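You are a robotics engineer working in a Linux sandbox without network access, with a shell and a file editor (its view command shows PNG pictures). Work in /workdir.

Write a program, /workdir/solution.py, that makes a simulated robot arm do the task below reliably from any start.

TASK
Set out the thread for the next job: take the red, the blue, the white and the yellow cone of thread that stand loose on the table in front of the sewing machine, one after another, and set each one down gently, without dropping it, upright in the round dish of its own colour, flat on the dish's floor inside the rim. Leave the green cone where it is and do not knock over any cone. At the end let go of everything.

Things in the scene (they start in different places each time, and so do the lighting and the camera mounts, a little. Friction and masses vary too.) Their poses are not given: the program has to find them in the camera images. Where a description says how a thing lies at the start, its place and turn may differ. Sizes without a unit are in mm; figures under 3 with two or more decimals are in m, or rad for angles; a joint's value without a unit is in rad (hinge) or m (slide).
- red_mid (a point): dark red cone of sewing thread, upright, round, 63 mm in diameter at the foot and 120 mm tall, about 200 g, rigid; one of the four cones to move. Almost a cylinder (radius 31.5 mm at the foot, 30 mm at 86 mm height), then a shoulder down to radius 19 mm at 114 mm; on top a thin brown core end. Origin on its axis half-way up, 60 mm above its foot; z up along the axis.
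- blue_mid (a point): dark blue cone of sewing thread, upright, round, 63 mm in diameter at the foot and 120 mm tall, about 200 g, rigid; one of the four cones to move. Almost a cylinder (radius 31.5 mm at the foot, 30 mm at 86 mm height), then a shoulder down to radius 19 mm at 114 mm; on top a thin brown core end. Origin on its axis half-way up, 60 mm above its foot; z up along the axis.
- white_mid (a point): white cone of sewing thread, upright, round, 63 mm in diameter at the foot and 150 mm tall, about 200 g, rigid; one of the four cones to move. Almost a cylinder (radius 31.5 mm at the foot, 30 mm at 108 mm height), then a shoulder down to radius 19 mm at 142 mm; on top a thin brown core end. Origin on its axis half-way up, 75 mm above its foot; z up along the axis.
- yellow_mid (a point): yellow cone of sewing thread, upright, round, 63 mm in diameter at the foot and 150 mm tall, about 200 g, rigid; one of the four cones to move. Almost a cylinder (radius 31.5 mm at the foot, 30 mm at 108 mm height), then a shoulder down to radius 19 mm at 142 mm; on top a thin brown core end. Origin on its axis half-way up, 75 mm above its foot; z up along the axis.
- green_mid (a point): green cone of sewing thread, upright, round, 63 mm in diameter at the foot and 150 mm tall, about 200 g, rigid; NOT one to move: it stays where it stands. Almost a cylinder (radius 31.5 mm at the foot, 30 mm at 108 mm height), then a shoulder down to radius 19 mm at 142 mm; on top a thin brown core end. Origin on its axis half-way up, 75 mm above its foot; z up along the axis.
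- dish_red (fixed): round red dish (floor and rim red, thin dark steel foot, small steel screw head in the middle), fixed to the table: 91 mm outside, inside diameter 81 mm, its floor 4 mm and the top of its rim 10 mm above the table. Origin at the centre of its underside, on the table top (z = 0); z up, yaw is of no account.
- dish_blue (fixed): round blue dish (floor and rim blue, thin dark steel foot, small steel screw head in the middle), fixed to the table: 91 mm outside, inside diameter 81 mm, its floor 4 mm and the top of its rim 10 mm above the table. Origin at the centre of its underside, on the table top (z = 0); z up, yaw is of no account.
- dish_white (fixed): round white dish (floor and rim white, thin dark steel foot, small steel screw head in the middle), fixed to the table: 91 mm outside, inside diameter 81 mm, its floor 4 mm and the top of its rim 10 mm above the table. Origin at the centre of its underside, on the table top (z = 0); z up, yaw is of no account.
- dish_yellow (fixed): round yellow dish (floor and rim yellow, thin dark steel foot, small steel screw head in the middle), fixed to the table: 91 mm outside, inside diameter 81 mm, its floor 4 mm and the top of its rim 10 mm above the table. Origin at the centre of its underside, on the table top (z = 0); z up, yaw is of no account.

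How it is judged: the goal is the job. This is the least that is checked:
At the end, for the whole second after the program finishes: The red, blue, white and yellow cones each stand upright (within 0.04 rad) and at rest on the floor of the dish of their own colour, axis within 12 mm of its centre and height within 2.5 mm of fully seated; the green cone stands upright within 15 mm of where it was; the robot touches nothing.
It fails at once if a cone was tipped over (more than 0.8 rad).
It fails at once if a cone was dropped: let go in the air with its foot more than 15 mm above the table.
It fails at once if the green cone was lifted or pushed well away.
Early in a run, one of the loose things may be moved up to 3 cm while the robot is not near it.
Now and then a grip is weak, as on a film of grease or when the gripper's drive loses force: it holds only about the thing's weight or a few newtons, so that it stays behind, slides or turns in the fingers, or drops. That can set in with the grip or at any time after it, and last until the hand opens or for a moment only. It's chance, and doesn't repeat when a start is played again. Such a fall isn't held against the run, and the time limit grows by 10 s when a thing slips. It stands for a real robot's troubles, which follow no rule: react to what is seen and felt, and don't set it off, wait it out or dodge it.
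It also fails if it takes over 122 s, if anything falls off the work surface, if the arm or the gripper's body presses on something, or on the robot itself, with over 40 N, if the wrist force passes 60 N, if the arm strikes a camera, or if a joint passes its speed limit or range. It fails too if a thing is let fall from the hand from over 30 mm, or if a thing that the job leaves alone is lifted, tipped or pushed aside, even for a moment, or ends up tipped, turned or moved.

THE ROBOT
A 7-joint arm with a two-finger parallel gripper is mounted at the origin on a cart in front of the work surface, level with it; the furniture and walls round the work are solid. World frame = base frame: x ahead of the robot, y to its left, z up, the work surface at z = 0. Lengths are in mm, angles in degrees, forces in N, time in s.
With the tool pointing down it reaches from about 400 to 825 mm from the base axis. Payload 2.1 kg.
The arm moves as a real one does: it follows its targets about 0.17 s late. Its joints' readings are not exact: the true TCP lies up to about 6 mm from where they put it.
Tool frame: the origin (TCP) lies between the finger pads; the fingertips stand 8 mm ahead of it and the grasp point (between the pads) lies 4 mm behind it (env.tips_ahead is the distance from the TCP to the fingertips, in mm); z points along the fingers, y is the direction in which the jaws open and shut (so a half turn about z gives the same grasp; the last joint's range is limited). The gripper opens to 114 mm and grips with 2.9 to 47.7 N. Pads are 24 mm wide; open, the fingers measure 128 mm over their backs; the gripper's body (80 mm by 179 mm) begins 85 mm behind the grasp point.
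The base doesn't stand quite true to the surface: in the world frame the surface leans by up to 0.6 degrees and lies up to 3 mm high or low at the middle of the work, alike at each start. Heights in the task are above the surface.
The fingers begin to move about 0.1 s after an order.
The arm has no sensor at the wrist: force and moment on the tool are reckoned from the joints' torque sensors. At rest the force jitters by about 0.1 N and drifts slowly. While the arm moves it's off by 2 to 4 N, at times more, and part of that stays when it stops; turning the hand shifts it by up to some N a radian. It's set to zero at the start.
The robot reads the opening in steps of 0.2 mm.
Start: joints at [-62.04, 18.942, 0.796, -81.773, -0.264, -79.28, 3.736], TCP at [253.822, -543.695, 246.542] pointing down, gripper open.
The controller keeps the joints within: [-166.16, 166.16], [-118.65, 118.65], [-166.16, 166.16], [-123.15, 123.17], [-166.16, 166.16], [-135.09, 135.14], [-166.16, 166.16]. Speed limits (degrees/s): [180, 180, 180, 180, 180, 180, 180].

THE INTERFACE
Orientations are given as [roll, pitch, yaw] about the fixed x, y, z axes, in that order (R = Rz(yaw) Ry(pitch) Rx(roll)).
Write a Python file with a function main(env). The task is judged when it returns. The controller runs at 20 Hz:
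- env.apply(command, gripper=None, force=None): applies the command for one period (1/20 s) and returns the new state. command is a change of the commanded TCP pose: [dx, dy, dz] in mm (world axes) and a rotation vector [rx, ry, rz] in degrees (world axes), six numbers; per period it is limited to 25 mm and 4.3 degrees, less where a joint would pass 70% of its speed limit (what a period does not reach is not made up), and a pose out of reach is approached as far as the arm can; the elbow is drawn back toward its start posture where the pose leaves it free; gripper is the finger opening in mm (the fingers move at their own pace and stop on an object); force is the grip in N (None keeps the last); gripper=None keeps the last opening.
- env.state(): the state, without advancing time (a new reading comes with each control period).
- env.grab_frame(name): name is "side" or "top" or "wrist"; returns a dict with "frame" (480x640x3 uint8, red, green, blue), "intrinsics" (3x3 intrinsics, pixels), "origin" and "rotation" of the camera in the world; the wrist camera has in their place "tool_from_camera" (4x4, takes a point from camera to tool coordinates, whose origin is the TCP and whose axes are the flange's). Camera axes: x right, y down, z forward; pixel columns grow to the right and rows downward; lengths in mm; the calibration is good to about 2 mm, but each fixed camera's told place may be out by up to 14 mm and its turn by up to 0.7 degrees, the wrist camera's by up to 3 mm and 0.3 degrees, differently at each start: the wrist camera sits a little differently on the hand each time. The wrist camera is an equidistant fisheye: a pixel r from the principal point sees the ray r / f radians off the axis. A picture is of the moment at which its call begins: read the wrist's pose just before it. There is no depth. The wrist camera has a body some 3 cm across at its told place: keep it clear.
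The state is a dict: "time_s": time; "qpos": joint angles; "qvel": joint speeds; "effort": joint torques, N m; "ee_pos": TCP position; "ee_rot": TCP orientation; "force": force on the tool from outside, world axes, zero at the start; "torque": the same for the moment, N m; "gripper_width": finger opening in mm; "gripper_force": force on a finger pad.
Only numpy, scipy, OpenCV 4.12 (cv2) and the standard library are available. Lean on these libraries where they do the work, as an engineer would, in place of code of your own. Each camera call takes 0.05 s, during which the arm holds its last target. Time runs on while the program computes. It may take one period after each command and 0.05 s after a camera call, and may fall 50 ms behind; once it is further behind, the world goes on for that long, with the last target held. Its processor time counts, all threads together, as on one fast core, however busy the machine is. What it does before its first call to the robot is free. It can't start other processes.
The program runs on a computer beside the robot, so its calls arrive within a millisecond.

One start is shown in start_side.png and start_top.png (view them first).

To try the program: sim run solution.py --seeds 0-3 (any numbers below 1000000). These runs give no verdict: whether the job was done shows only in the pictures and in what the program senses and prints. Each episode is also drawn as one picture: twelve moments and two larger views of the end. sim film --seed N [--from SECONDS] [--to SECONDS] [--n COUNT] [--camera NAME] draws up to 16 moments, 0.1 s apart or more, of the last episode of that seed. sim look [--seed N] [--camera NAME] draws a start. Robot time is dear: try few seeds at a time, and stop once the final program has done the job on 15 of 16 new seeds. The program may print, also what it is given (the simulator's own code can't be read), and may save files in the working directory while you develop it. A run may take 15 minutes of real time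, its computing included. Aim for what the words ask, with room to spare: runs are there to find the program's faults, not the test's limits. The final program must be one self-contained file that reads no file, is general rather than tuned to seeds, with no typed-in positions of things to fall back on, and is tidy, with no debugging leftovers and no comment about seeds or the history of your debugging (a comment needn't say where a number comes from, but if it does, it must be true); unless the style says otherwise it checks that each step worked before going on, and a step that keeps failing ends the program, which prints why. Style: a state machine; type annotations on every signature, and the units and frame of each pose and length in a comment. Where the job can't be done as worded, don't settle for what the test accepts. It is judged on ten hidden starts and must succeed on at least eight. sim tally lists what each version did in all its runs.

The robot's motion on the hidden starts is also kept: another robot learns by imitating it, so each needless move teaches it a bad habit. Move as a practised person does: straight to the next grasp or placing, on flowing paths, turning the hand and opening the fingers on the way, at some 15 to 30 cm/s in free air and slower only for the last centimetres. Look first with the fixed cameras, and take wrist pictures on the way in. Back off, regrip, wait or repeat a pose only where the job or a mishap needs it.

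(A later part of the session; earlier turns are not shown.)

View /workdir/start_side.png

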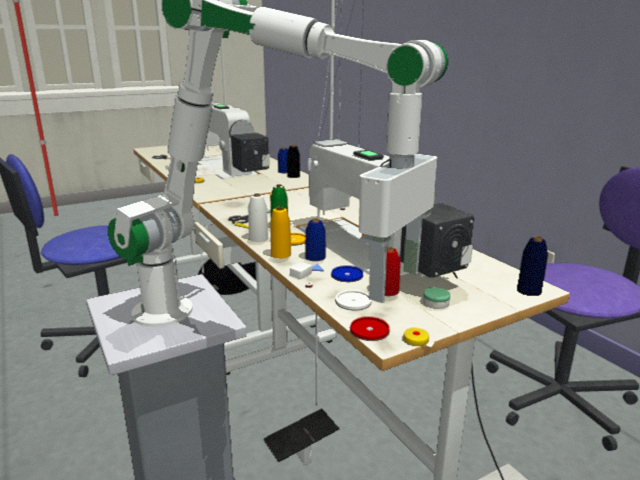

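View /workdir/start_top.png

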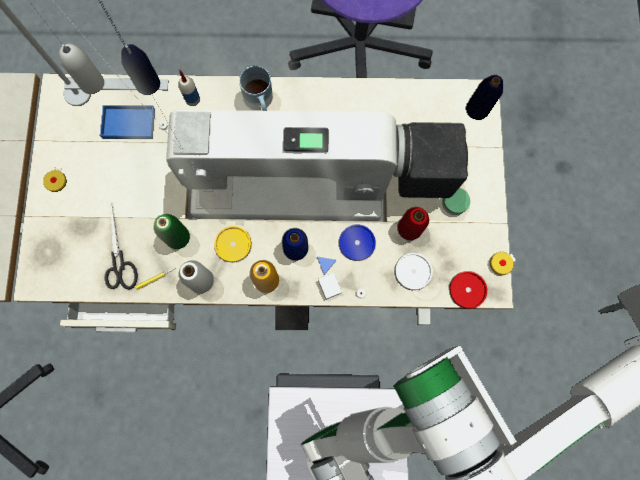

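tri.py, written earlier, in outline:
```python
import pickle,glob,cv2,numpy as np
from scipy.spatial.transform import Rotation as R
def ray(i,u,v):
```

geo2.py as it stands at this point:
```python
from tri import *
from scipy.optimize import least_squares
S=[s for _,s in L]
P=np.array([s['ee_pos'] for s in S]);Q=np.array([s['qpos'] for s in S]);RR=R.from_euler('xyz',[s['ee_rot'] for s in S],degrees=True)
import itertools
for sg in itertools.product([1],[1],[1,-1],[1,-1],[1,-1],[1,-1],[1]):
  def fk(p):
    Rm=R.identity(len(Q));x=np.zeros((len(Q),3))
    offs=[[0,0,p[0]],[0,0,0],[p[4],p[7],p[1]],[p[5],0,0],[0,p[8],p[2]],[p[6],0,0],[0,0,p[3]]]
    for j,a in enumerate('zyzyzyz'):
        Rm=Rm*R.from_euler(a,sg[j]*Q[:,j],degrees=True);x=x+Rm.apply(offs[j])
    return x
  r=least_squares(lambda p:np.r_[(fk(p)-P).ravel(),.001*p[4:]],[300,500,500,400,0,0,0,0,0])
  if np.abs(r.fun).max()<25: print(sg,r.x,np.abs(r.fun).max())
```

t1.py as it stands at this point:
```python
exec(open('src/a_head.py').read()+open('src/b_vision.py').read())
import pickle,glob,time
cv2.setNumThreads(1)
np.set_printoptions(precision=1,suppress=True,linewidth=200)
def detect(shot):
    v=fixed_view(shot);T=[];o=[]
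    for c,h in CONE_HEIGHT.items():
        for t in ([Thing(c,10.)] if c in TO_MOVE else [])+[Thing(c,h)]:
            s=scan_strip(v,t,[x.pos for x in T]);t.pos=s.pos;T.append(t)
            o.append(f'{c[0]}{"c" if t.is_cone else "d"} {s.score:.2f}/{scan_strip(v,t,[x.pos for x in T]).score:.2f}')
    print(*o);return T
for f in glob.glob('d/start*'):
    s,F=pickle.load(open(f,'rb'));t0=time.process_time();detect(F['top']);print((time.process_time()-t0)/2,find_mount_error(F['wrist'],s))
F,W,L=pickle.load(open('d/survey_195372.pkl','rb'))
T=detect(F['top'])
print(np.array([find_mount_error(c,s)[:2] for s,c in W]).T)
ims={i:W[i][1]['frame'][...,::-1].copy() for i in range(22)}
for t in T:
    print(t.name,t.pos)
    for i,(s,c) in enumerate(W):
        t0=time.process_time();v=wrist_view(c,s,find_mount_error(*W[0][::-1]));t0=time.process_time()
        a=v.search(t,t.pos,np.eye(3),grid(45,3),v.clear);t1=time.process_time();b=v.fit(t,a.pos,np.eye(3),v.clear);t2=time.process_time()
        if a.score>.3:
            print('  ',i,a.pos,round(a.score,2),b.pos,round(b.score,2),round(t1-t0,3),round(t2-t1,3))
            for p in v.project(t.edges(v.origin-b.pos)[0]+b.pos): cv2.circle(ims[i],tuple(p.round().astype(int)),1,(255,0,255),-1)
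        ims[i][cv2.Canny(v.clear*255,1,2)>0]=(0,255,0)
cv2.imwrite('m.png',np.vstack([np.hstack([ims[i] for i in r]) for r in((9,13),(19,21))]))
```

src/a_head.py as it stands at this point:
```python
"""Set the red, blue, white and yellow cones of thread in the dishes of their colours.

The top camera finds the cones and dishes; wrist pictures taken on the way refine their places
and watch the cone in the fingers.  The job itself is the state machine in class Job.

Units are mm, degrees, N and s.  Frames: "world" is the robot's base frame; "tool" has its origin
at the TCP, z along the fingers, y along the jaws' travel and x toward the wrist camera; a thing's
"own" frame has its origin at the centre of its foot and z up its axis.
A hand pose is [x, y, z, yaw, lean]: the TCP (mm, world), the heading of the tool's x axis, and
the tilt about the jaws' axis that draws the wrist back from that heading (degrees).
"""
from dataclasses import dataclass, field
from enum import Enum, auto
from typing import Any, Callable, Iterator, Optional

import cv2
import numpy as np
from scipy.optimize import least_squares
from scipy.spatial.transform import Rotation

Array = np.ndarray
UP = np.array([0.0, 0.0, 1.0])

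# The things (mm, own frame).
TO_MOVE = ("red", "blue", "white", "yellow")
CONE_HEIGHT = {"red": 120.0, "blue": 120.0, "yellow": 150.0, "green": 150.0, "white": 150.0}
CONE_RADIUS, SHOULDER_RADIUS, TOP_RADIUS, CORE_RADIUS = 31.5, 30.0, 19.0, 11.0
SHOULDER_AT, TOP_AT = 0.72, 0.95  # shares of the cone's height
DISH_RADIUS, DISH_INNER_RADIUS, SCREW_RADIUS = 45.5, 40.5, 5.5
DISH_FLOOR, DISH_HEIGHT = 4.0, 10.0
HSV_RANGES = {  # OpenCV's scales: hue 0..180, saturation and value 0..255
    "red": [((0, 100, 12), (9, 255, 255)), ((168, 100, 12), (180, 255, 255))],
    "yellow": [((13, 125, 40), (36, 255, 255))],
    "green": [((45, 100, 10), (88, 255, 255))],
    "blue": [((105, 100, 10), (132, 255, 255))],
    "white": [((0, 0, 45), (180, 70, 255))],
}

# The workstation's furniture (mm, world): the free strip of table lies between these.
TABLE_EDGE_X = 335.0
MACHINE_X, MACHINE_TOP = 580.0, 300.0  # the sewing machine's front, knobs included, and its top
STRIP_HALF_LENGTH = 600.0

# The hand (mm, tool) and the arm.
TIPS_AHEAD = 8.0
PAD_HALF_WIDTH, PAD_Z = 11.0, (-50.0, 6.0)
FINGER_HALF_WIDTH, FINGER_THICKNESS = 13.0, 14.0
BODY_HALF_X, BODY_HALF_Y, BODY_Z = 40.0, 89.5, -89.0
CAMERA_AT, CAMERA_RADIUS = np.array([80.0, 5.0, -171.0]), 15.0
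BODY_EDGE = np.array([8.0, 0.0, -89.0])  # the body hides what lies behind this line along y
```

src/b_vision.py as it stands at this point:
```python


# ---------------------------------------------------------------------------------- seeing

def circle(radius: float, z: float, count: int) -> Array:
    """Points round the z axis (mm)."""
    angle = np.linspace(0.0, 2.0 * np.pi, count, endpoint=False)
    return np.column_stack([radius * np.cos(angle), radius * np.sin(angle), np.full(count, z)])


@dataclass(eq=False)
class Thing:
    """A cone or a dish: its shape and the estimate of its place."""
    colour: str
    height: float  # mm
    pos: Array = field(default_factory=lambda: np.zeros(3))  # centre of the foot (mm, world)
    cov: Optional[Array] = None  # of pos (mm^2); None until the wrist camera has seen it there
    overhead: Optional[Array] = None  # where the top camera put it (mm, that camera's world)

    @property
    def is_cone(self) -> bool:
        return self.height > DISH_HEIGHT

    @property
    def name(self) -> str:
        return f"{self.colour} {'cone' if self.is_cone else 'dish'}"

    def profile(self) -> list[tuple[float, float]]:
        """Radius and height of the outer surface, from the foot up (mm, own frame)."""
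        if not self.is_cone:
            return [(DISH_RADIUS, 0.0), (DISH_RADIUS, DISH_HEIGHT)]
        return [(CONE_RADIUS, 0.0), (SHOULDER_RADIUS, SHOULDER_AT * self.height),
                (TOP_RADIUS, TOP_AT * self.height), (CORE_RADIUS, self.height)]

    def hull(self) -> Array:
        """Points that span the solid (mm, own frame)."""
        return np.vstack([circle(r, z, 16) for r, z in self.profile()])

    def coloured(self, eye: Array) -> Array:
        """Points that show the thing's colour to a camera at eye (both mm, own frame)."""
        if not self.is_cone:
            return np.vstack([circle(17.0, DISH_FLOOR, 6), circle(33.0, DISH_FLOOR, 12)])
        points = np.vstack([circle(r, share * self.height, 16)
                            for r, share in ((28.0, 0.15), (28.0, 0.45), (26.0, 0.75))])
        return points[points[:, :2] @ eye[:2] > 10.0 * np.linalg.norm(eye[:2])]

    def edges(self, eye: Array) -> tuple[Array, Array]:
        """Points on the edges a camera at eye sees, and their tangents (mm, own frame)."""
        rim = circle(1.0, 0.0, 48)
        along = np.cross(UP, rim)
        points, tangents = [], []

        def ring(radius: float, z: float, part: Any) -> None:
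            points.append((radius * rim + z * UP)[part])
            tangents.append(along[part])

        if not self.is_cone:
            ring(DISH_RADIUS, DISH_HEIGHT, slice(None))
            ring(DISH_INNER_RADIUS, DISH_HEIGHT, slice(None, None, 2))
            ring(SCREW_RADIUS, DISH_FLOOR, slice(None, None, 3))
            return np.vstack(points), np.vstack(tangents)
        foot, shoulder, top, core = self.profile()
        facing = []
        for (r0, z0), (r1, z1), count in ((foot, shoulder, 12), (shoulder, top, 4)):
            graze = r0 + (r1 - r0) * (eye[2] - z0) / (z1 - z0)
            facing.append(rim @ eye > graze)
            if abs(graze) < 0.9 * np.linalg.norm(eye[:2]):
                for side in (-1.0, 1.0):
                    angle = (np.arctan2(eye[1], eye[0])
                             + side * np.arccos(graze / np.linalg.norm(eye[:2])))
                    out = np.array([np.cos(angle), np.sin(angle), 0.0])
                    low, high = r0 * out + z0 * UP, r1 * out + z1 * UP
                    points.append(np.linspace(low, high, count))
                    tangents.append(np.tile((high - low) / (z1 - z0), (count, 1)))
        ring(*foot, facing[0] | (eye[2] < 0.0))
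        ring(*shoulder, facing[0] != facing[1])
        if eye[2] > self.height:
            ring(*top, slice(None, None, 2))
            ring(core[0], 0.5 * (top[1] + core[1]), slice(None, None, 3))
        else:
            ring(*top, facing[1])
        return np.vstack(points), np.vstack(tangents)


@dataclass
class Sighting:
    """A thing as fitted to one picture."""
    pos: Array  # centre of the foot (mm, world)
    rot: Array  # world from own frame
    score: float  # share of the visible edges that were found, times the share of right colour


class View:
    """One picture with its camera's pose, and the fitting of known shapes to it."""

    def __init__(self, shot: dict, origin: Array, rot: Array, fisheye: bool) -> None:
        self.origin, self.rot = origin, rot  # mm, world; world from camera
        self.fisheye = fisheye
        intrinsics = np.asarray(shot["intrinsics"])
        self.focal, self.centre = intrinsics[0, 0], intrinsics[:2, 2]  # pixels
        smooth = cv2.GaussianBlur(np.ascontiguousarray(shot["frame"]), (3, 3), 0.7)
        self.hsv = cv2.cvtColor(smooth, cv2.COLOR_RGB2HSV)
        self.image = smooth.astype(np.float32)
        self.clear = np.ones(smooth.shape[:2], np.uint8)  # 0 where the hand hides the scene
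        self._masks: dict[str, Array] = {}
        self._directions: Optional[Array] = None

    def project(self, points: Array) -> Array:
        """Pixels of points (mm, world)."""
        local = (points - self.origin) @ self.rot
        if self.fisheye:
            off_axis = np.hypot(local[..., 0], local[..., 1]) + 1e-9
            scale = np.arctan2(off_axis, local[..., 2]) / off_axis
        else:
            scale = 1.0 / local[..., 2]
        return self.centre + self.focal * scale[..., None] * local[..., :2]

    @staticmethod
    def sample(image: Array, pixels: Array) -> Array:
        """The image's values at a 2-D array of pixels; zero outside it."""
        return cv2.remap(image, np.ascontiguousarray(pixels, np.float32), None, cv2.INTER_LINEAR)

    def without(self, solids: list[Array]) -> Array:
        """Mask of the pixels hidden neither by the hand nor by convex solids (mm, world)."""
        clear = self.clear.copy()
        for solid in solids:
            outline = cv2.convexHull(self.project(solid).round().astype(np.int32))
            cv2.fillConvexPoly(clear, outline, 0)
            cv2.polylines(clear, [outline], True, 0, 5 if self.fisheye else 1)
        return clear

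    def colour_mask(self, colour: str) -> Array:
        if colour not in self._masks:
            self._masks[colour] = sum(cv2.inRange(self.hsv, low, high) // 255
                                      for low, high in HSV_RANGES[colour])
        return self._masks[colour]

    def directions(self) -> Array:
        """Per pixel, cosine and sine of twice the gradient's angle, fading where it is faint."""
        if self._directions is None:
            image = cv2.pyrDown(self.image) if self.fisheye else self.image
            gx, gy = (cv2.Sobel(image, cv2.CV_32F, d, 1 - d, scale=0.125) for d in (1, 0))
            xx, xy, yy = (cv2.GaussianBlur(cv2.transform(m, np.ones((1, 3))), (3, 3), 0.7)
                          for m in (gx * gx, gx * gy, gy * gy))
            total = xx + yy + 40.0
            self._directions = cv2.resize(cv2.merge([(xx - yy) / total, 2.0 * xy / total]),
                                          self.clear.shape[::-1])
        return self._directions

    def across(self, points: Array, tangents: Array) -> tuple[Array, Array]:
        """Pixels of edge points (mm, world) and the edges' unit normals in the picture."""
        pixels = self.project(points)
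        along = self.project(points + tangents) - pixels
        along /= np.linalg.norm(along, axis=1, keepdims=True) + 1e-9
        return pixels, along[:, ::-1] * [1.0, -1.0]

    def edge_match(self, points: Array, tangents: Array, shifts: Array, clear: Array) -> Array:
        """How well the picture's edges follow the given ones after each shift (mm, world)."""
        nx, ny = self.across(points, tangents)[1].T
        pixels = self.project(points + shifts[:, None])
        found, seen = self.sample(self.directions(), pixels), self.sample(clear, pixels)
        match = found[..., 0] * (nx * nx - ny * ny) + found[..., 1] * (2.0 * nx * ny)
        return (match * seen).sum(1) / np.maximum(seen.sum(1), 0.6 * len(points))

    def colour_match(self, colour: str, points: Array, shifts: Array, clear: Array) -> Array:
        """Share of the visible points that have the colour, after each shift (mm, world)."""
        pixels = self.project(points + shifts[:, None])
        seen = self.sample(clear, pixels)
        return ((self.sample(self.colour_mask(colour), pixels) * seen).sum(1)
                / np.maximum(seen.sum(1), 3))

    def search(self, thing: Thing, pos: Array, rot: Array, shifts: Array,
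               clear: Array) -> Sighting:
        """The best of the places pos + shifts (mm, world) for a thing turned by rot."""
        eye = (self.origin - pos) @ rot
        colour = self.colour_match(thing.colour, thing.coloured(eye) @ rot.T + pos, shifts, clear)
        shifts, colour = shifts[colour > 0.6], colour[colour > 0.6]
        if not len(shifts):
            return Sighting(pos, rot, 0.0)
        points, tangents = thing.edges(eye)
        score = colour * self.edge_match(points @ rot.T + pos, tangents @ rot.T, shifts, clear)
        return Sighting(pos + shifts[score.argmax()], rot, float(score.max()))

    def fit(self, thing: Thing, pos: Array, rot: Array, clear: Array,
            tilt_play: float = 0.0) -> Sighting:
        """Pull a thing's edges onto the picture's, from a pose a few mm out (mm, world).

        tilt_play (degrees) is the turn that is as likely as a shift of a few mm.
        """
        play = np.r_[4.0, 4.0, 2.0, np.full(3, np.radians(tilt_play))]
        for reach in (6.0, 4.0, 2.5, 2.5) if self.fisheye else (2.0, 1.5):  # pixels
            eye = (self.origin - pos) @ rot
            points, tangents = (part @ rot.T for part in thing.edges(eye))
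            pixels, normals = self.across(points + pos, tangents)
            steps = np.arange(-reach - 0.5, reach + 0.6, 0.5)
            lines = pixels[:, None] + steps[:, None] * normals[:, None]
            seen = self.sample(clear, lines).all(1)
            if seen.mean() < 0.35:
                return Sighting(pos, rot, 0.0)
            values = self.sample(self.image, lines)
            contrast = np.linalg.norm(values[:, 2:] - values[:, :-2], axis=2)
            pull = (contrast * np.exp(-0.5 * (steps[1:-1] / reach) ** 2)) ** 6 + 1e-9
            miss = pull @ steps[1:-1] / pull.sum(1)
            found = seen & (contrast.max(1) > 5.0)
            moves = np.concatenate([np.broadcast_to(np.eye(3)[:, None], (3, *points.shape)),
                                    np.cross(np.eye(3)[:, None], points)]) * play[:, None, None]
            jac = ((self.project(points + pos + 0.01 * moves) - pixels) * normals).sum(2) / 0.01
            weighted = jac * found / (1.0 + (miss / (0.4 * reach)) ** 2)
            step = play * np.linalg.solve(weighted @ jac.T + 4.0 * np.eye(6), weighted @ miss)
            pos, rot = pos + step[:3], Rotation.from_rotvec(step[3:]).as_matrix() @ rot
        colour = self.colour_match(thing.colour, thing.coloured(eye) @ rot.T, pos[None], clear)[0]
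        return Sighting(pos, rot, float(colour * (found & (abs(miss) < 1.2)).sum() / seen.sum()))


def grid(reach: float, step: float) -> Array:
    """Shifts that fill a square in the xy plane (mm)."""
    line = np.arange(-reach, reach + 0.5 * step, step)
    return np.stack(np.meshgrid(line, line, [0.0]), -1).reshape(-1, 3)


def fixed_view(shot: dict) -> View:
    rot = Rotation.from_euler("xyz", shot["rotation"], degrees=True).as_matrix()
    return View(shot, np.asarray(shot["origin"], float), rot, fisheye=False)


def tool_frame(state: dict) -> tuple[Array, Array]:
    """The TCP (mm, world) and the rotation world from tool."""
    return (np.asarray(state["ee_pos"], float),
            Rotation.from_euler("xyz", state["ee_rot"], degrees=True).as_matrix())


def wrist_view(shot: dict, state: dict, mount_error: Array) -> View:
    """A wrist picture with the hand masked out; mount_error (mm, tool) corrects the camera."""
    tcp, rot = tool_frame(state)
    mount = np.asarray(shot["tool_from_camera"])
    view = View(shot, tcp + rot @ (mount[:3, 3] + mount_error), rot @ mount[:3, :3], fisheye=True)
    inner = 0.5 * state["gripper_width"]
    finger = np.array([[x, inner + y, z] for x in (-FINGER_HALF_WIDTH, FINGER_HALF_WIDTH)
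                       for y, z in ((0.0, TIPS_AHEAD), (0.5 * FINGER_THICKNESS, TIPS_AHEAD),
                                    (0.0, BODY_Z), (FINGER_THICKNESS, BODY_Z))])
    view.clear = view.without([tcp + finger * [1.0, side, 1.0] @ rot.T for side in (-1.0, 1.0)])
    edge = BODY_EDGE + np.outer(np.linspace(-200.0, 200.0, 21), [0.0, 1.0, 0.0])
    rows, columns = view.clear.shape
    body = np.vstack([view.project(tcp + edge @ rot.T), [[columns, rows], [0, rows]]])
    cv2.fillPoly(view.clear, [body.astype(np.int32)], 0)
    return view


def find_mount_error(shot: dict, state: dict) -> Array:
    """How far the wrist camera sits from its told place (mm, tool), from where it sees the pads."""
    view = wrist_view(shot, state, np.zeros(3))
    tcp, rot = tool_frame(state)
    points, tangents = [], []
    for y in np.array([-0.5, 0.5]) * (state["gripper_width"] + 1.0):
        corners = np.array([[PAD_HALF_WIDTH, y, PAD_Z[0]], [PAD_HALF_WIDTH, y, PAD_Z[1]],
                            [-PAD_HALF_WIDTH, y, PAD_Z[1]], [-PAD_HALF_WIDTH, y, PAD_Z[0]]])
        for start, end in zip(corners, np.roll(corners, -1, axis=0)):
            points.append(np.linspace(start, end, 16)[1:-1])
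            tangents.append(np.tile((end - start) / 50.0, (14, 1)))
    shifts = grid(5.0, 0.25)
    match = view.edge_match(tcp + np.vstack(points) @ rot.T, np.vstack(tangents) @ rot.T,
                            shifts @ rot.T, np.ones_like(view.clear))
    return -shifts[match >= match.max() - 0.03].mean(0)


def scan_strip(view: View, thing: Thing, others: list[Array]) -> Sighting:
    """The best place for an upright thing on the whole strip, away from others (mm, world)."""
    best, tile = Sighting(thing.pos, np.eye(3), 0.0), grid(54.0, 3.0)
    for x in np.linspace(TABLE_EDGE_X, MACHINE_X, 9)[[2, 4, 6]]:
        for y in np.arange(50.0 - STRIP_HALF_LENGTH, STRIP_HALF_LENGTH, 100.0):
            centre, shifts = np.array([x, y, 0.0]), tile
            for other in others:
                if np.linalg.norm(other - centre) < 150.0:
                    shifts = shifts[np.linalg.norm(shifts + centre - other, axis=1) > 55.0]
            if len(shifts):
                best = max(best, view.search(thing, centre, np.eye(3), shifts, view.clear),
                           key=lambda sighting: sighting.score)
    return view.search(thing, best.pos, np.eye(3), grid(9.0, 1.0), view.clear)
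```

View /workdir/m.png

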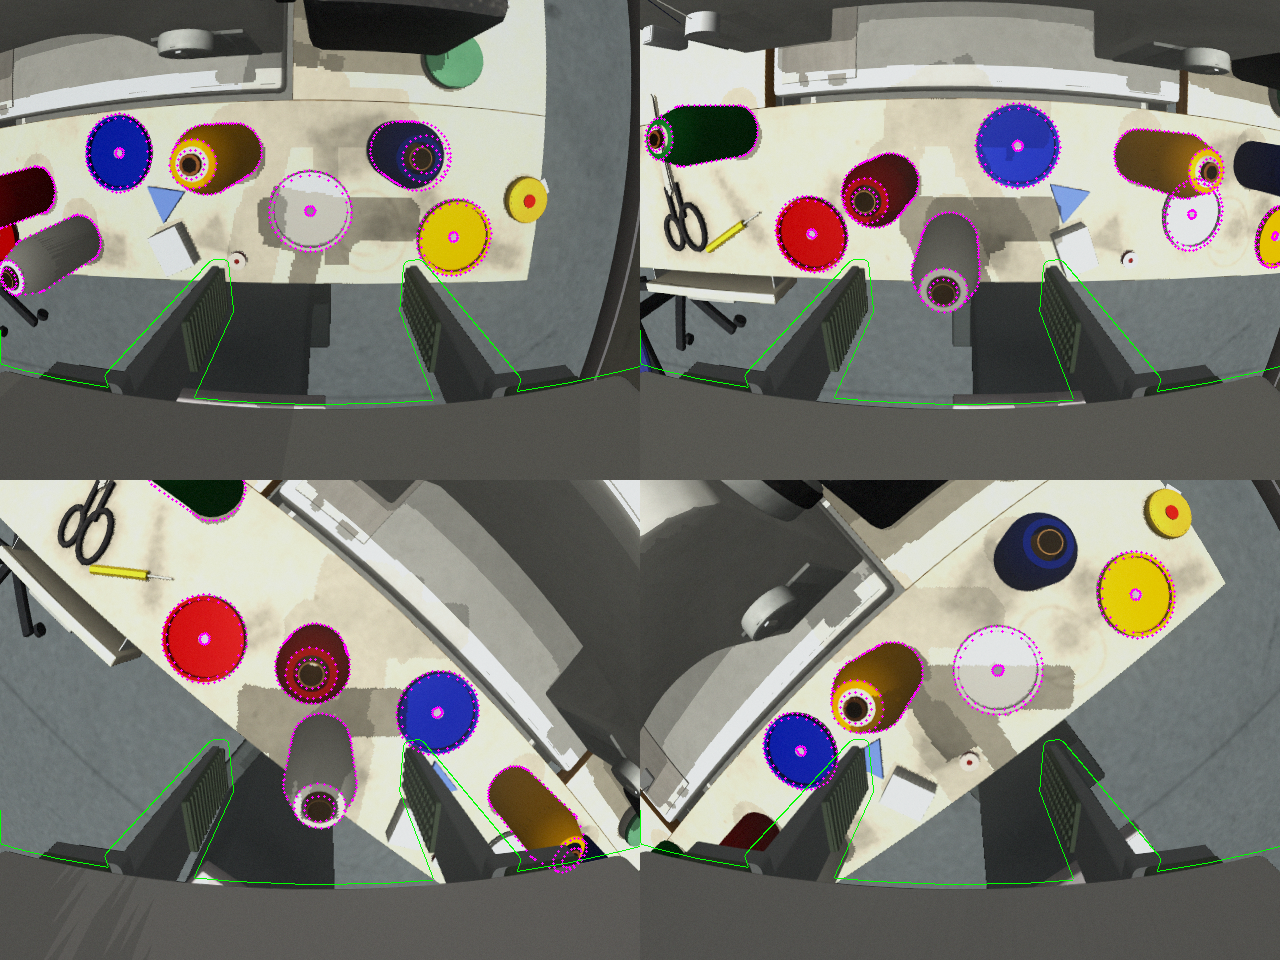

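```bash
cd /workdir; cat > geo2.py <<'E'
from tri import *
from scipy.optimize import least_squares
S=[s for _,s in L]
P=np.array([s['ee_pos'] for s in S]);Q=np.array([s['qpos'] for s in S])
r_=np.hypot(P[:,0],P[:,1]);q=np.radians(Q[:,3])
A=np.c_[2*P[:,2],np.ones(len(q)),np.cos(q),np.sin(q)];b=r_**2+P[:,2]**2
c=np.linalg.lstsq(A,b,rcond=None)[0];print('centre z',c[0],np.abs(A@c-b).max()/900)
for d in(-119,-121,-123.15): print(d,np.sqrt(c[1]+c[0]**2+c[2]*np.cos(np.radians(d))+c[3]*np.sin(np.radians(d))))
o,d=ray('side',412,62);t=np.linalg.norm(P[0,:2]-o[:2])/np.linalg.norm(d[:2]);print('wrist',o+t*d-P[0])
tri('head corner',(13,115,42),(15,360,32))
for i,u,v in((9,385,140),(21,380,50),(13,250,165),(19,312,155),(17,330,90),(13,305,230),(13,80,330)): print(cv2.cvtColor(W[i][1]['frame'],cv2.COLOR_RGB2HSV)[v,u])
E
python3 geo2.py
```

```text
centre z -86.72876007719191 20.433982107267365
-119 451.887273029617
-121 437.8057039379658
-123.15 422.64155482988195
wrist [  4.4  -3.7 336.9]
head corner [575.9 271.3 200. ] [2.5 2.5]
[118  78  49]
[116 115  62]
[  2 174  63]
[  3 173  84]
[ 61 165  88]
[26 24 86]
[101  17 118]
```

```bash
cd /workdir; python3 - <<'E'
p='src/a_head.py';s=open(p).read()
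s=s.replace('((105, 100, 10), (132','((107, 55, 10), (135').replace('((45, 100, 10)','((45, 80, 10)').replace('(0, 100, 12)','(0, 85, 12)').replace('(168, 100, 12)','(168, 85, 12)')
s+='''WRIST_Z = -337.0  # the wrist joint (mm, tool)
SHOULDER = np.array([0.0, 0.0, 250.0])  # mm, world
FOLDED_REACH = 436.0  # from shoulder to wrist with the elbow at its limit (mm)

# Motion (mm, degrees, N, s).
PERIOD = 0.05
SPEED, NEAR_SPEED, TOUCH_SPEED, TURN_SPEED = 245.0, 90.0, 16.0, 42.0
GRASP_HEIGHT = {120.0: 73.0, 150.0: 82.0}  # TCP above the foot, by the cone's height
OPENING, SHUT, GRIP_FORCE = 94.0, 40.0, 30.0
TRAVEL_Z = 190.0  # of the empty hand's TCP (mm, world)
CARRY_Z = 38.0  # of a carried cone's foot: over the dishes and the small tools (mm, world)
PASSING_DISTANCE = 86.0  # between the axes of a carried and a standing cone
HOVER = 6.0  # a cone's foot above its seat when the hand starts to feel for it
TOUCH_FORCE = 3.5
PICTURE_INTERVAL = 0.3
'''
open(p,'w').write(s)
p='src/b_vision.py';s=open(p).read()
s=s.replace('''            ring(DISH_RADIUS, DISH_HEIGHT, slice(None))
''','''            near_side = rim @ eye > DISH_RADIUS
            ring(DISH_RADIUS, DISH_HEIGHT, ~near_side)
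            ring(DISH_RADIUS, 0.5 * DISH_FLOOR, near_side)
''')
open(p,'w').write(s)
E
cat > src/c_scene.py <<'E'


class JobFailed(Exception):
    """A step cannot be made to work."""


class Scene:
    """What is known of the cones and dishes, kept up to date from the pictures."""

    def __init__(self) -> None:
        self.cones = {colour: Thing(colour, height) for colour, height in CONE_HEIGHT.items()}
        self.dishes = {colour: Thing(colour, DISH_HEIGHT) for colour in TO_MOVE}
        self.things = [*self.dishes.values(), *self.cones.values()]
        self.top_error = np.zeros(3)  # the top camera's: x, y (mm, world) and turn (mm per m)

    def others(self, cone: Thing) -> list[Thing]:
        return [other for other in self.cones.values() if other is not cone]

    def survey(self, view: View) -> list[Thing]:
        """Find everything in a top picture; return what is missing."""
        found: list[Thing] = []
        # White is nearly the table's colour too, so it gets the places that are left.
        for thing in sorted(self.things, key=lambda t: (t.colour == "white", not t.is_cone)):
            sighting = scan_strip(view, thing, [other.pos for other in found])
            if sighting.score > 0.5:
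                thing.pos, thing.overhead = sighting.pos.copy(), sighting.pos
                found.append(thing)
        return [thing for thing in self.things if thing not in found]

    @staticmethod
    def corrected(overhead: Array, error: Array) -> Array:
        """A place as the top camera gives it, freed of that camera's error (mm, world)."""
        return overhead + [error[0], error[1], 0.0] + 1e-3 * error[2] * np.cross(UP, overhead)

    def align(self) -> None:
        """Learn the top camera's error from what both cameras saw, and apply it to the rest."""
        both = [t for t in self.things if t.cov is not None and t.overhead is not None]
        rest = [t for t in self.things if t.cov is None and t.overhead is not None]
        if not both:
            return
        overhead, near = np.array([t.overhead for t in both]), np.array([t.pos for t in both])
        self.top_error = least_squares(
            lambda e: np.r_[(self.corrected(overhead, e) - near)[:, :2].ravel(), 0.2 * e[2]],
            np.r_[np.median(near - overhead, axis=0)[:2], 0.0], loss="soft_l1", f_scale=2.0,
            max_nfev=5).x
        for thing in rest:
            thing.pos = self.corrected(thing.overhead, self.top_error)

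    def recheck(self, view: View, cones: list[Thing]) -> None:
        """Notice in a top picture whether any of the cones has been moved."""
        for cone in cones:
            expected = self.corrected(cone.pos * [1.0, 1.0, 0.0], -self.top_error)
            sighting = view.search(cone, expected, np.eye(3), grid(42.0, 2.0), view.clear)
            if sighting.score > 0.65 and np.linalg.norm(sighting.pos - expected) > 10.0:
                cone.overhead, cone.cov = sighting.pos, None
                cone.pos = self.corrected(sighting.pos, self.top_error)

    def sight(self, view: View, thing: Thing, held: Optional[Array]) -> bool:
        """Refine a standing thing's place from a wrist picture; tell whether it showed.

        held is the solid of the cone in the fingers, if any (mm, world).
        """
        centre = thing.pos + 0.5 * thing.height * UP
        if np.any(abs(view.project(centre) - view.centre) > view.centre + 20.0):
            return False
        distance = np.linalg.norm(centre - view.origin)
        solids = [] if held is None else [held]
        solids += [cone.hull() + cone.pos for cone in self.others(thing) if cone.standing
                   and np.linalg.norm(cone.pos + 0.5 * cone.height * UP - view.origin) < distance]
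        clear = view.without(solids)
        rough = view.search(thing, thing.pos, np.eye(3), grid(6.0, 1.5), clear)
        if thing.cov is None or (thing.is_cone and rough.score < 0.7):
            wide = view.search(thing, thing.pos, np.eye(3), grid(45.0, 2.5), clear)
            rough = wide if wide.score > 0.62 else rough
        if rough.score < (0.62 if thing.cov is None else 0.5):
            return False
        fine = view.fit(thing, rough.pos, np.eye(3), clear)
        if fine.score < 0.5:
            return False
        ray = (centre - view.origin) / distance
        noise = (distance / 200.0) ** 4 * (np.eye(3) + 15.0 * np.outer(ray, ray))
        if thing.cov is None or np.linalg.norm(np.cross(fine.pos - thing.pos, ray)) > 8.0:
            thing.cov = np.diag([900.0, 900.0, 16.0])
        cov = thing.cov + 0.1 * np.eye(3)
        gain = cov @ np.linalg.inv(cov + noise)
        thing.pos, thing.cov = thing.pos + gain @ (fine.pos - thing.pos), cov - gain @ cov
        return True
E
sed -i 's|^    overhead: Optional\[Array\] = None .*|&\n    standing: bool = True  # False while it is in the fingers\n    seen_at: float = -np.inf  # when the wrist camera last saw it (s)|' src/b_vision.py
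cat > src/d_motion.py <<'E'


# --------------------------------------------------------------------------------- planning

def attitude(poses: Array) -> Rotation:
    """World from tool, for one hand pose or many."""
    yaw, lean = poses[..., 3], poses[..., 4]
    return Rotation.from_euler("xyz", np.stack([np.full_like(yaw, 180.0), -lean, yaw], -1),
                               degrees=True)


def machine_gap(poses: Array) -> Array:
    """Room between the sewing machine and the hand with its camera (mm), for each hand pose."""
    parts = np.array([[x, y, BODY_Z] for x in (-BODY_HALF_X, BODY_HALF_X)
                      for y in (-BODY_HALF_Y, BODY_HALF_Y)] + [CAMERA_AT])
    points = poses[:, None, :3] + parts @ attitude(poses).inv().as_matrix()
    gap = np.maximum(MACHINE_X - points[..., 0], points[..., 2] - MACHINE_TOP)
    return (gap - [0.0, 0.0, 0.0, 0.0, CAMERA_RADIUS]).min(1)


def elbow_gap(poses: Array) -> Array:
    """How much nearer the wrist could come to the shoulder (mm), for each hand pose."""
    wrist = poses[:, :3] + attitude(poses).apply(WRIST_Z * UP)
    return np.linalg.norm(wrist - SHOULDER, axis=1) - FOLDED_REACH


def cone_gap(poses: Array, cones: list[Thing]) -> Array:
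    """Room between the open hand and the cones (mm), for each hand pose."""
    gap = np.full(len(poses), np.inf)
    boxes = ((BODY_HALF_X, BODY_HALF_Y, BODY_Z),
             (FINGER_HALF_WIDTH, 0.5 * OPENING + FINGER_THICKNESS, TIPS_AHEAD))
    for cone in cones:
        if np.linalg.norm(poses[:, :2] - cone.pos[:2], axis=1).min() < 170.0:
            local = (cone.hull()[16:] + cone.pos - poses[:, None, :3]) @ attitude(poses).as_matrix()
            local[..., :2] = abs(local[..., :2])
            for box in boxes:
                gap = np.minimum(gap, (local - box).max(2).min(1))
    return gap


def choose_attitudes(spots: list[Array], yaw_now: float, leans: Array,
                     cones: list[Thing]) -> tuple[list[float], float]:
    """A yaw for each of the TCP spots in turn (mm, world) and one lean for them all (degrees).

    The hand leans to keep its camera off the machine, and turns to spare the elbow and to keep
    clear of the cones, both no more than needed.  A held cone stays upright only if the lean
    stays the same.
    """
    yaws = np.arange(-95.0, 96.0, 5.0)
    lean_grid, yaw_grid = np.meshgrid(leans, yaws, indexing="ij")
    total = 1.5 * lean_grid + 0.25 * abs(yaw_grid - yaw_now)
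    turning, choices = 0.3 * abs(yaws[:, None] - yaws), []
    for index, spot in enumerate(spots):
        if index:
            through = total[:, :, None] + turning
            choices.append(through.argmin(1))
            total = through.min(1)
        poses = np.column_stack([np.tile(spot, (total.size, 1)), yaw_grid.ravel(),
                                 lean_grid.ravel()])
        cost = 0.3 * abs(poses[:, 3])
        for gap, wanted, weight in ((machine_gap(poses), 7.0, 3.0), (elbow_gap(poses), 10.0, 1.0),
                                    (cone_gap(poses, cones), 18.0, 0.5)):
            cost += weight * np.maximum(wanted - gap, 0.0) ** 2
        total = total + cost.reshape(total.shape)
    row, column = np.unravel_index(total.argmin(), total.shape)
    columns = [column]
    for choice in reversed(choices):
        columns.insert(0, choice[row, columns[0]])
    return [float(yaws[c]) for c in columns], float(leans[row])


def arch(floor: Array) -> Array:
    """The lowest heights (mm) that keep above an evenly spaced floor and never dip."""
    steps = np.arange(len(floor), dtype=float)
    points = np.column_stack([np.r_[steps, steps[[0, -1]]], np.r_[floor, -1e3, -1e3]])
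    corners = np.sort(cv2.convexHull(points.astype(np.float32), returnPoints=False).ravel())[:-2]
    return np.interp(steps, corners, floor[corners])


def flat_distance(poses: Array, point: Array) -> Array:
    """Distance in the xy plane (mm, world)."""
    return np.linalg.norm(poses[..., :2] - point[..., :2], axis=-1)


def within_limits(poses: Array) -> Array:
    """Hand poses, shifted as needed to spare the elbow and keep off the machine."""
    poses = poses.copy()
    outward = poses[:, :2] / np.linalg.norm(poses[:, :2], axis=1, keepdims=True)
    poses[:, :2] += outward * np.maximum(5.0 - elbow_gap(poses), 0.0)[:, None]
    poses[:, 0] -= np.maximum(-machine_gap(poses), 0.0)
    return poses


def reach_path(start: Array, goal: Array, cones: list[Thing]) -> Array:
    """Hand poses that take the open hand over the cones and down round the one at the goal."""
    poses = np.linspace(start, goal, 3 + int(flat_distance(start, goal) / 8.0))
    from_ends = np.minimum(flat_distance(poses, start), flat_distance(poses, goal))
    floor = np.minimum(TRAVEL_Z, 110.0 + 1.2 * from_ends)
    for cone in cones:
        distance = flat_distance(poses, cone.pos)
        over = np.interp(distance, [0.0, 18.0, 85.0, 115.0], [-10.0, 34.0, 34.0, -10.0])
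        if min(distance[0], distance[-1]) > CONE_RADIUS:
            over = np.minimum(over, -40.0 + 4.0 * from_ends)
        floor = np.maximum(floor, np.where(distance < 115.0, cone.pos[2] + cone.height + over, 0))
    floor[0] = max(floor[0], start[2])
    poses[:, 2] = arch(floor)
    return np.vstack([poses[0], within_limits(poses[1:-1]), poses[-1], goal])


def carry_path(start: Array, goal: Array, hang: float, cones: list[Thing]) -> Array:
    """Hand poses that take a cone, its foot hang mm below the TCP, past the other cones."""
    poses = np.linspace(start, goal, 3 + int(flat_distance(start, goal) / 8.0))
    poses[:, 2] = hang + CARRY_Z
    poses[1:-1] = within_limits(poses[1:-1])
    floor = poses[:, 2].copy()
    for cone in cones:
        distance = flat_distance(poses, cone.pos)
        blocked = distance < min(PASSING_DISTANCE, distance[0] - 2.0, distance[-1] - 2.0)
        floor[blocked] = np.maximum(floor[blocked], hang + cone.pos[2] + cone.height + 18.0)
    floor[0] = max(floor[0], start[2])
    poses[:, 2] = arch(floor)
    return np.vstack([poses, goal])


# ----------------------------------------------------------------------------------- moving

class Arm:
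    """Leads the hand along paths of hand poses, with the corners and the starts smoothed."""

    BLEND = np.convolve(np.ones(6), np.ones(2)) / 12.0  # weights of the lead's last places

    def __init__(self, env: Any) -> None:
        self.env = env
        self.state = env.apply(np.zeros(6))
        self.opening: Optional[float] = None  # mm
        self.path = np.empty((0, 5))  # hand poses still to pass
        self.anchor()

    @property
    def time(self) -> float:
        return self.state["time_s"]

    @property
    def pose(self) -> Array:
        """The measured hand pose."""
        _, pitch, yaw = self.state["ee_rot"]
        return np.r_[self.state["ee_pos"], yaw, -pitch]

    @property
    def lead(self) -> Array:
        """The hand pose on the path that the commanded pose is following."""
        return self.trail[-1]

    @property
    def moving(self) -> bool:
        return bool(len(self.path)) or not np.allclose(self.trail, self.lead)

    def anchor(self) -> None:
        """With the arm at rest and free, take the measured pose for the commanded one."""
        self.command = self.pose
        self.trail = np.tile(self.command, (len(self.BLEND), 1))

    def advance(self, speed: float) -> None:
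        """Move the lead along the path by one period's worth (speed in mm/s)."""
        lead, left = self.lead, PERIOD
        while len(self.path) and left > 0.0:
            to_go = np.linalg.norm(self.path[-1, :3] - lead[:3])
            step = self.path[0] - lead
            needed = max(np.linalg.norm(step[:3]) / min(speed, NEAR_SPEED + 3.0 * to_go),
                         np.linalg.norm(step[3:]) / TURN_SPEED, 1e-9)
            lead = lead + step * min(1.0, left / needed)
            if needed <= left:
                self.path = self.path[1:]
            left -= needed
        self.trail = np.vstack([self.trail[1:], lead])

    def step(self, speed: float = SPEED) -> None:
        """One control period; it makes up for a period that went on a picture."""
        for _ in range(2 if self.env.state()["time_s"] > self.time + 0.5 * PERIOD else 1):
            self.advance(speed)
        command = self.BLEND @ self.trail
        turn = (attitude(command) * attitude(self.command).inv()).as_rotvec(degrees=True)
        self.state = self.env.apply(np.r_[command[:3] - self.command[:3], turn],
                                    gripper=self.opening, force=GRIP_FORCE)
        self.command = command

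    def retarget(self, goal: Array) -> None:
        """Bend the rest of the path so that it ends at the hand pose goal."""
        if not len(self.path):
            return
        span = flat_distance(self.lead, self.path[-1]) + 1.0
        share = np.clip(1.0 - flat_distance(self.path, self.path[-1]) / span, 0.0, 1.0)
        self.path = self.path + share[:, None] * (goal - self.path[-1])

    def halt_at(self, z: float) -> None:
        """End a slow descent at once, with the TCP at height z (mm, world)."""
        self.path = self.path[:0]
        self.trail[:] = self.command
        self.trail[:, 2] = z
E
cat > src/e_job.py <<'E'


# ---------------------------------------------------------------------------------- the job

class Step(Enum):
    SURVEY = auto()
    CHOOSE = auto()
    REACH = auto()
    GRIP = auto()
    CARRY = auto()
    SET_DOWN = auto()
    RELEASE = auto()
    WITHDRAW = auto()
    DONE = auto()


class Job:
    def __init__(self, env):
        self.env, self.scene, self.arm = env, Scene(), Arm(env)
        self.held = None
        self.pictured_at = -1
        self.todo = list(TO_MOVE)

    def run(self):
        step = Step.SURVEY
        while step is not Step.DONE:
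            step = getattr(self, step.name.lower())()

    def look(self):
        state = self.env.state()
        view = wrist_view(self.env.grab_frame("wrist"), state, self.mount_error)
        self.pictured_at = state["time_s"]
        solid = None
        if self.held is not None:
            tcp, rot = tool_frame(state)
            pos, R = tcp + rot @ self.held.pos, rot @ self.held.rot
            shifts = np.array([R[:, 2] * -s + rot[:, 0] * x for s in np.arange(-4, 40, 1.5) for x in (-3, -1.5, 0, 1.5, 3)])
            a = view.search(self.cone, pos, R, shifts, view.clear)
            b = view.fit(self.cone, a.pos, R, view.clear, 2.0)
            print(' held %.2f' % state['time_s'], round(a.score, 2), round(b.score, 2), (tcp - b.pos) @ b.rot, np.degrees(b.rot[:2, 2]), round(state['gripper_width'],1), round(state['gripper_force'],1))
            solid = self.cone.hull() @ b.rot.T + b.pos
        for thing in self.scene.things:
            if thing.standing and self.scene.sight(view, thing, solid):
                thing.seen_at = state["time_s"]
        self.scene.align()

    def survey(self):
        missing = self.scene.survey(fixed_view(self.env.grab_frame("top")))
        assert not missing
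        self.arm.state = self.env.state()
        self.mount_error = find_mount_error(self.env.grab_frame("wrist"), self.arm.state)
        self.arm.anchor()
        return Step.CHOOSE

    def choose(self):
        if not self.todo:
            return Step.WITHDRAW
        c = self.todo.pop(0)
        self.cone, self.dish = self.scene.cones[c], self.scene.dishes[c]
        return Step.REACH

    def reach(self):
        arm, cone = self.arm, self.cone
        arm.opening = OPENING
        up = GRASP_HEIGHT[cone.height] * UP
        def plan():
            yaws, lean = choose_attitudes([cone.pos + up, self.dish.pos + up + DISH_FLOOR * UP], arm.lead[3], np.arange(0, 22, 1.5), self.scene.others(cone))
            return np.r_[cone.pos + up, yaws[0], lean]
        goal = plan()
        arm.path = reach_path(arm.lead, goal, list(self.scene.cones.values()))
        while arm.moving:
            arm.step()
            if len(arm.path) and arm.time - self.pictured_at > PICTURE_INTERVAL:
                self.look()
                goal = plan() if flat_distance(arm.lead, goal) > 40 else np.r_[cone.pos + up, goal[3:]]
                arm.retarget(goal)
        return Step.GRIP

    def grip(self):
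        arm = self.arm
        arm.opening = SHUT
        arm.step()
        self.scene.recheck(fixed_view(self.env.grab_frame("top")), self.scene.others(self.cone))
        for _ in range(30):
            arm.step()
            if arm.state["gripper_force"] > 0.7 * GRIP_FORCE:
                break
        tcp, rot = tool_frame(arm.state)
        self.held = Sighting((self.cone.pos - tcp) @ rot, rot.T, 1.0)
        self.hang = tcp[2] - self.cone.pos[2]
        self.cone.standing, self.cone.overhead = False, None
        return Step.CARRY

    def carry(self):
        arm = self.arm
        up = (self.hang + DISH_FLOOR + HOVER) * UP
        yaws, lean = choose_attitudes([self.dish.pos + up], arm.lead[3], arm.lead[4:], self.scene.others(self.cone))
        arm.path = carry_path(arm.lead, np.r_[self.dish.pos + up, yaws[0], lean], self.hang, self.scene.others(self.cone))
        while len(arm.path):
            arm.step()
            if len(arm.path) and arm.time - self.pictured_at > PICTURE_INTERVAL:
                self.look()
                arm.retarget(np.r_[self.dish.pos + up, yaws[0], lean])
        return Step.SET_DOWN

    def set_down(self):
        arm = self.arm
        z = arm.lead[2]
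        arm.path = arm.lead[None] - [0, 0, HOVER + 12, 0, 0]
        F = []
        while arm.moving:
            arm.step(TOUCH_SPEED)
            F.append(arm.state["force"][2])
            if len(F) > 5 and arm.pose[2] < z + 3 and F[-1] - np.median(F[-8:-2]) > TOUCH_FORCE:
                arm.halt_at(arm.pose[2])
        return Step.RELEASE

    def release(self):
        arm = self.arm
        arm.opening = OPENING
        for _ in range(20):
            arm.step()
            if arm.state["gripper_width"] > 66:
                break
        tcp, rot = tool_frame(arm.state)
        self.cone.pos, self.cone.cov, self.cone.standing = tcp + rot @ self.held.pos, np.diag([9., 9, 4]), True
        self.held = None
        return Step.CHOOSE

    def withdraw(self):
        arm = self.arm
        arm.path = np.r_[arm.lead[:2], TRAVEL_Z, arm.lead[3:]][None]
        while arm.moving:
            arm.step()
        self.look()
        return Step.DONE


def main(env):
    Job(env).run()
E
cat > src/z_dev.py <<'E'

import pickle, traceback
_main = main
class Spy:
    def __init__(s, env): s.e=env; s.L=[]; s.F=[]; s.tips_ahead=env.tips_ahead
    def state(s): return s.e.state()
    def apply(s,c,gripper=None,force=None):
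        st=s.e.apply(c,gripper=gripper,force=force); s.L.append((np.array(c),gripper,st)); return st
    def grab_frame(s,n):
        st=s.e.state(); f=s.e.grab_frame(n); s.F.append((n,st,f)); return f
JOB=[]
def wrap(n):
    f=getattr(Job,n)
    def g(self):
        JOB[:]=[self]; r=f(self); st=self.arm.state
        if n not in('choose',): print('%5.2f %-9s'%(st['time_s'],n),self.arm.pose,'err',(self.arm.pose-self.arm.command)[:3],'q4 %.0f w %.1f f %.0f'%(st['qpos'][3],st['gripper_width'],st['gripper_force']),'->',r.name)
        return r
    setattr(Job,n,g)
for _s in Step:
    if hasattr(Job,_s.name.lower()): wrap(_s.name.lower())
def main(env):
    np.set_printoptions(precision=1,suppress=True,linewidth=200)
    e=Spy(env)
    try: _main(e)
    except Exception: traceback.print_exc()
    finally:
        sc=JOB[0].scene
        print('mount',JOB[0].mount_error,*[f'{c} {sc.cones[c].pos-sc.dishes[c].pos}' for c in TO_MOVE])
        n='d/run_%d.pkl'%int(e.F[0][2]['origin'][0]*1000); print(n)
        pickle.dump((e.L,e.F),open(n,'wb'))
E
cat > build.sh <<'E'
cat src/[a-e]_*.py > solution.py; cat solution.py src/z_dev.py > dev.py
E
sh build.sh; sim run dev.py --seeds 4
```

```text
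seed 4: ran (27.47 s, 0.72 s of it while the program computed)
  peaks (forces smoothed over 0.04 s; joint_speed as a share of its limit): {'wrist_N': 23.96, 'joint_speed': 0.25}
  printed:
     0.77 survey    [ 255.6 -541.2  244.5  -64.8   -0.2] err [0. 0. 0.] q4 -82 w 113.6 f 0 -> CHOOSE
     4.77 reach     [458.5 218.3  81.5  -0.3   0.4] err [ 0.4 -6.2 10. ] q4 -112 w 94.0 f 0 -> GRIP
     5.22 grip      [455.6 220.6  73.   -0.1   0.2] err [-2.5 -3.8  1.5] q4 -112 w 59.2 f 30 -> CARRY
     held 5.27 0.56 0.56 [-1.3 -2.8 71.7] [-1.   2.1] 59.2 30.0
     held 5.62 0.52 0.57 [-4.6 -2.5 83.5] [-0.1  1.7] 57.3 29.9
     held 5.97 0.15 0.21 [ -0.7  -3.4 116.4] [-1.4  0.7] 40.4 17.1
     6.12 carry     [416.  297.5 119.1  -0.4   1.2] err [ 16.2 -23.8  20.5] q4 -109 w 40.2 f 8 -> SET_DOWN
     7.42 set_down  [395.2 322.4  69.7  -0.1   0.2] err [-3.6 -0.6  4.3] q4 -110 w 40.0 f 3 -> RELEASE
     7.77 release   [395.6 319.3  70.   -0.2   0.1] err [-3.2 -3.7  0.3] q4 -110 w 67.9 f 0 -> CHOOSE
    11.12 reach     [ 492.7 -235.9   83.2    0.1    6.4] err [-0.3 -2.5 11.5] q4 -104 w 94.0 f 0 -> GRIP
    11.57 grip      [ 491.6 -235.1   73.4   -0.2    6.1] err [-1.4 -1.8  1.7] q4 -105 w 58.1 f 30 -> CARRY
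     held 11.62 0.82 0.86 [-2.3 -0.6 76.4] [0.2 0. ] 58.1 30.0
     held 11.92 0.78 0.86 [-2.4 -0.6 76.5] [ 0.4 -0.1] 58.1 29.9
     held 12.27 0.81 0.86 [-2.3 -0.7 76.6] [ 0.1 -0.1] 58.1 29.9
     held 12.57 0.83 0.86 [-2.3 -0.6 76.6] [ 0.2 -0. ] 58.1 29.9
     held 12.92 0.8 0.86 [-2.3 -0.7 76.7] [-0.2  0. ] 58.1 29.9
     held 13.27 0.76 0.85 [-2.3 -0.6 76.5] [-0.2  0. ] 58.1 29.9
     held 13.57 0.8 0.86 [-2.3 -0.6 76.6] [-0.4 -0. ] 58.1 29.9
    13.87 carry     [496.3  71.6 135.7  -0.8   6.5] err [ -0.7 -13.1  34.8] q4 -111 w 58.1 f 30 -> SET_DOWN
    14.62 set_down  [495.7  82.9  77.2  -0.2   6.3] err [-1.3 -2.6  5. ] q4 -114 w 58.1 f 30 -> RELEASE
    14.82 release   [494.8  82.7  76.9  -0.1   6.2] err [-2.2 -2.9 -0.3] q4 -114 w 66.5 f 0 -> CHOOSE
    16.42 reach     [390.3 158.9  90.6   0.    0.4] err [-0.6 -0.8 10.6] q4 -120 w 94.0 f 0 -> GRIP
    16.87 grip      [390.4 157.5  82.4  -0.    0.4] err [-0.5 -2.3  2.4] q4 -120 w 59.2 f 30 -> CARRY
     held 16.92 0.65 0.72 [-0.7 -0.9 84.4] [0.1 0.3] 59.2 30.0
     held 17.22 0.59 0.68 [-0.7 -0.6 86.3] [0.4 0.7] 59.2 30.0
     held 17.52 0.61 0.67 [-0.8 -0.7 85.3] [0.4 0.3] 59.2 30.0
     held 17.82 0.63 0.72 [-0.6 -0.8 85. ] [0.5 0.4] 59.2 30.0
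     held 18.12 0.65 0.7 [-1.1 -0.8 84.5] [0.8 0.3] 59.2 30.0
     held 18.47 0.63 0.69 [-0.8 -0.8 85.1] [0.2 0.3] 59.2 30.0
     held 18.77 0.66 0.71 [-0.7 -0.9 85.6] [-0.   0.3] 59.2 30.0
     held 19.07 0.67 0.76 [-0.5 -0.8 86.1] [0.1 0.2] 59.2 30.0
    19.17 carry     [ 423.3 -142.   125.4    0.1    0.5] err [-0.2  0.2 28.9] q4 -111 w 59.2 f 30 -> SET_DOWN
    19.72 set_down  [ 422.1 -144.7   86.9   -0.1    0.3] err [-1.3 -2.7  5.1] q4 -114 w 59.2 f 30 -> RELEASE
    19.92 release   [ 422.2 -144.6   86.7   -0.2    0.3] err [-1.3 -2.6 -0.2] q4 -114 w 67.5 f 0 -> CHOOSE
    21.47 reach     [492.2 -56.8  90.6   5.2   4.9] err [ 0.4  1.  11.3] q4 -111 w 94.0 f 0 -> GRIP
    21.87 grip      [490.5 -59.9  81.9   4.8   4.8] err [-1.4 -2.1  2.6] q4 -112 w 59.8 f 31 -> CARRY
     held 21.92 0.84 0.81 [-1.1 -1.  86. ] [0.1 0. ] 59.8 30.0
     held 22.22 0.81 0.84 [-1.3 -1.  85.6] [0.9 0.1] 59.8 30.0
     held 22.52 0.79 0.69 [-1.4 -1.  85. ] [0.7 0. ] 59.8 30.0
     held 22.82 0.77 0.71 [-1.3 -1.  85.2] [ 0.6 -0.1] 59.8 30.0
     held 23.12 0.8 0.72 [-1.3 -1.1 85.4] [0.6 0.1] 59.8 30.0
     held 23.47 0.76 0.81 [-1.2 -1.  86. ] [0.3 0. ] 59.8 30.0
     held 23.77 0.8 0.81 [-1.3 -1.1 85.8] [-0.   0.1] 59.8 30.0
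     held 24.07 0.8 0.83 [-1.3 -1.  86.2] [-0.1  0.1] 59.8 30.0
    24.17 carry     [ 393.1 -306.1  131.    -0.     4.7] err [-0.6  1.7 29.5] q4 -106 w 59.8 f 30 -> SET_DOWN
    25.02 set_down  [ 392.3 -310.5   85.6   -0.1    4.8] err [-1.5 -2.6  5.6] q4 -109 w 59.8 f 30 -> RELEASE
    25.22 release   [ 392.6 -310.7   85.3   -0.1    4.7] err [-1.2 -2.9 -0.3] q4 -109 w 68.1 f 0 -> CHOOSE
    26.07 withdraw  [ 391.7 -310.1  185.4   -0.2    4.7] err [-2.1 -2.2 -4.6] q4 -103 w 94.0 f 0 -> DONE
    mount [-1.4 -0.7 -0. ] red [-0.8  0.1 -2.9] blue [ 1.6 -1.7  5.5] white [-0.7 -2.4  8.3] yellow [ 0.1 -1.9  4.1]
    d/run_195372.pkl
seed 4 drawn, picture: /workdir/pics/film_6_4.png
1 run
```

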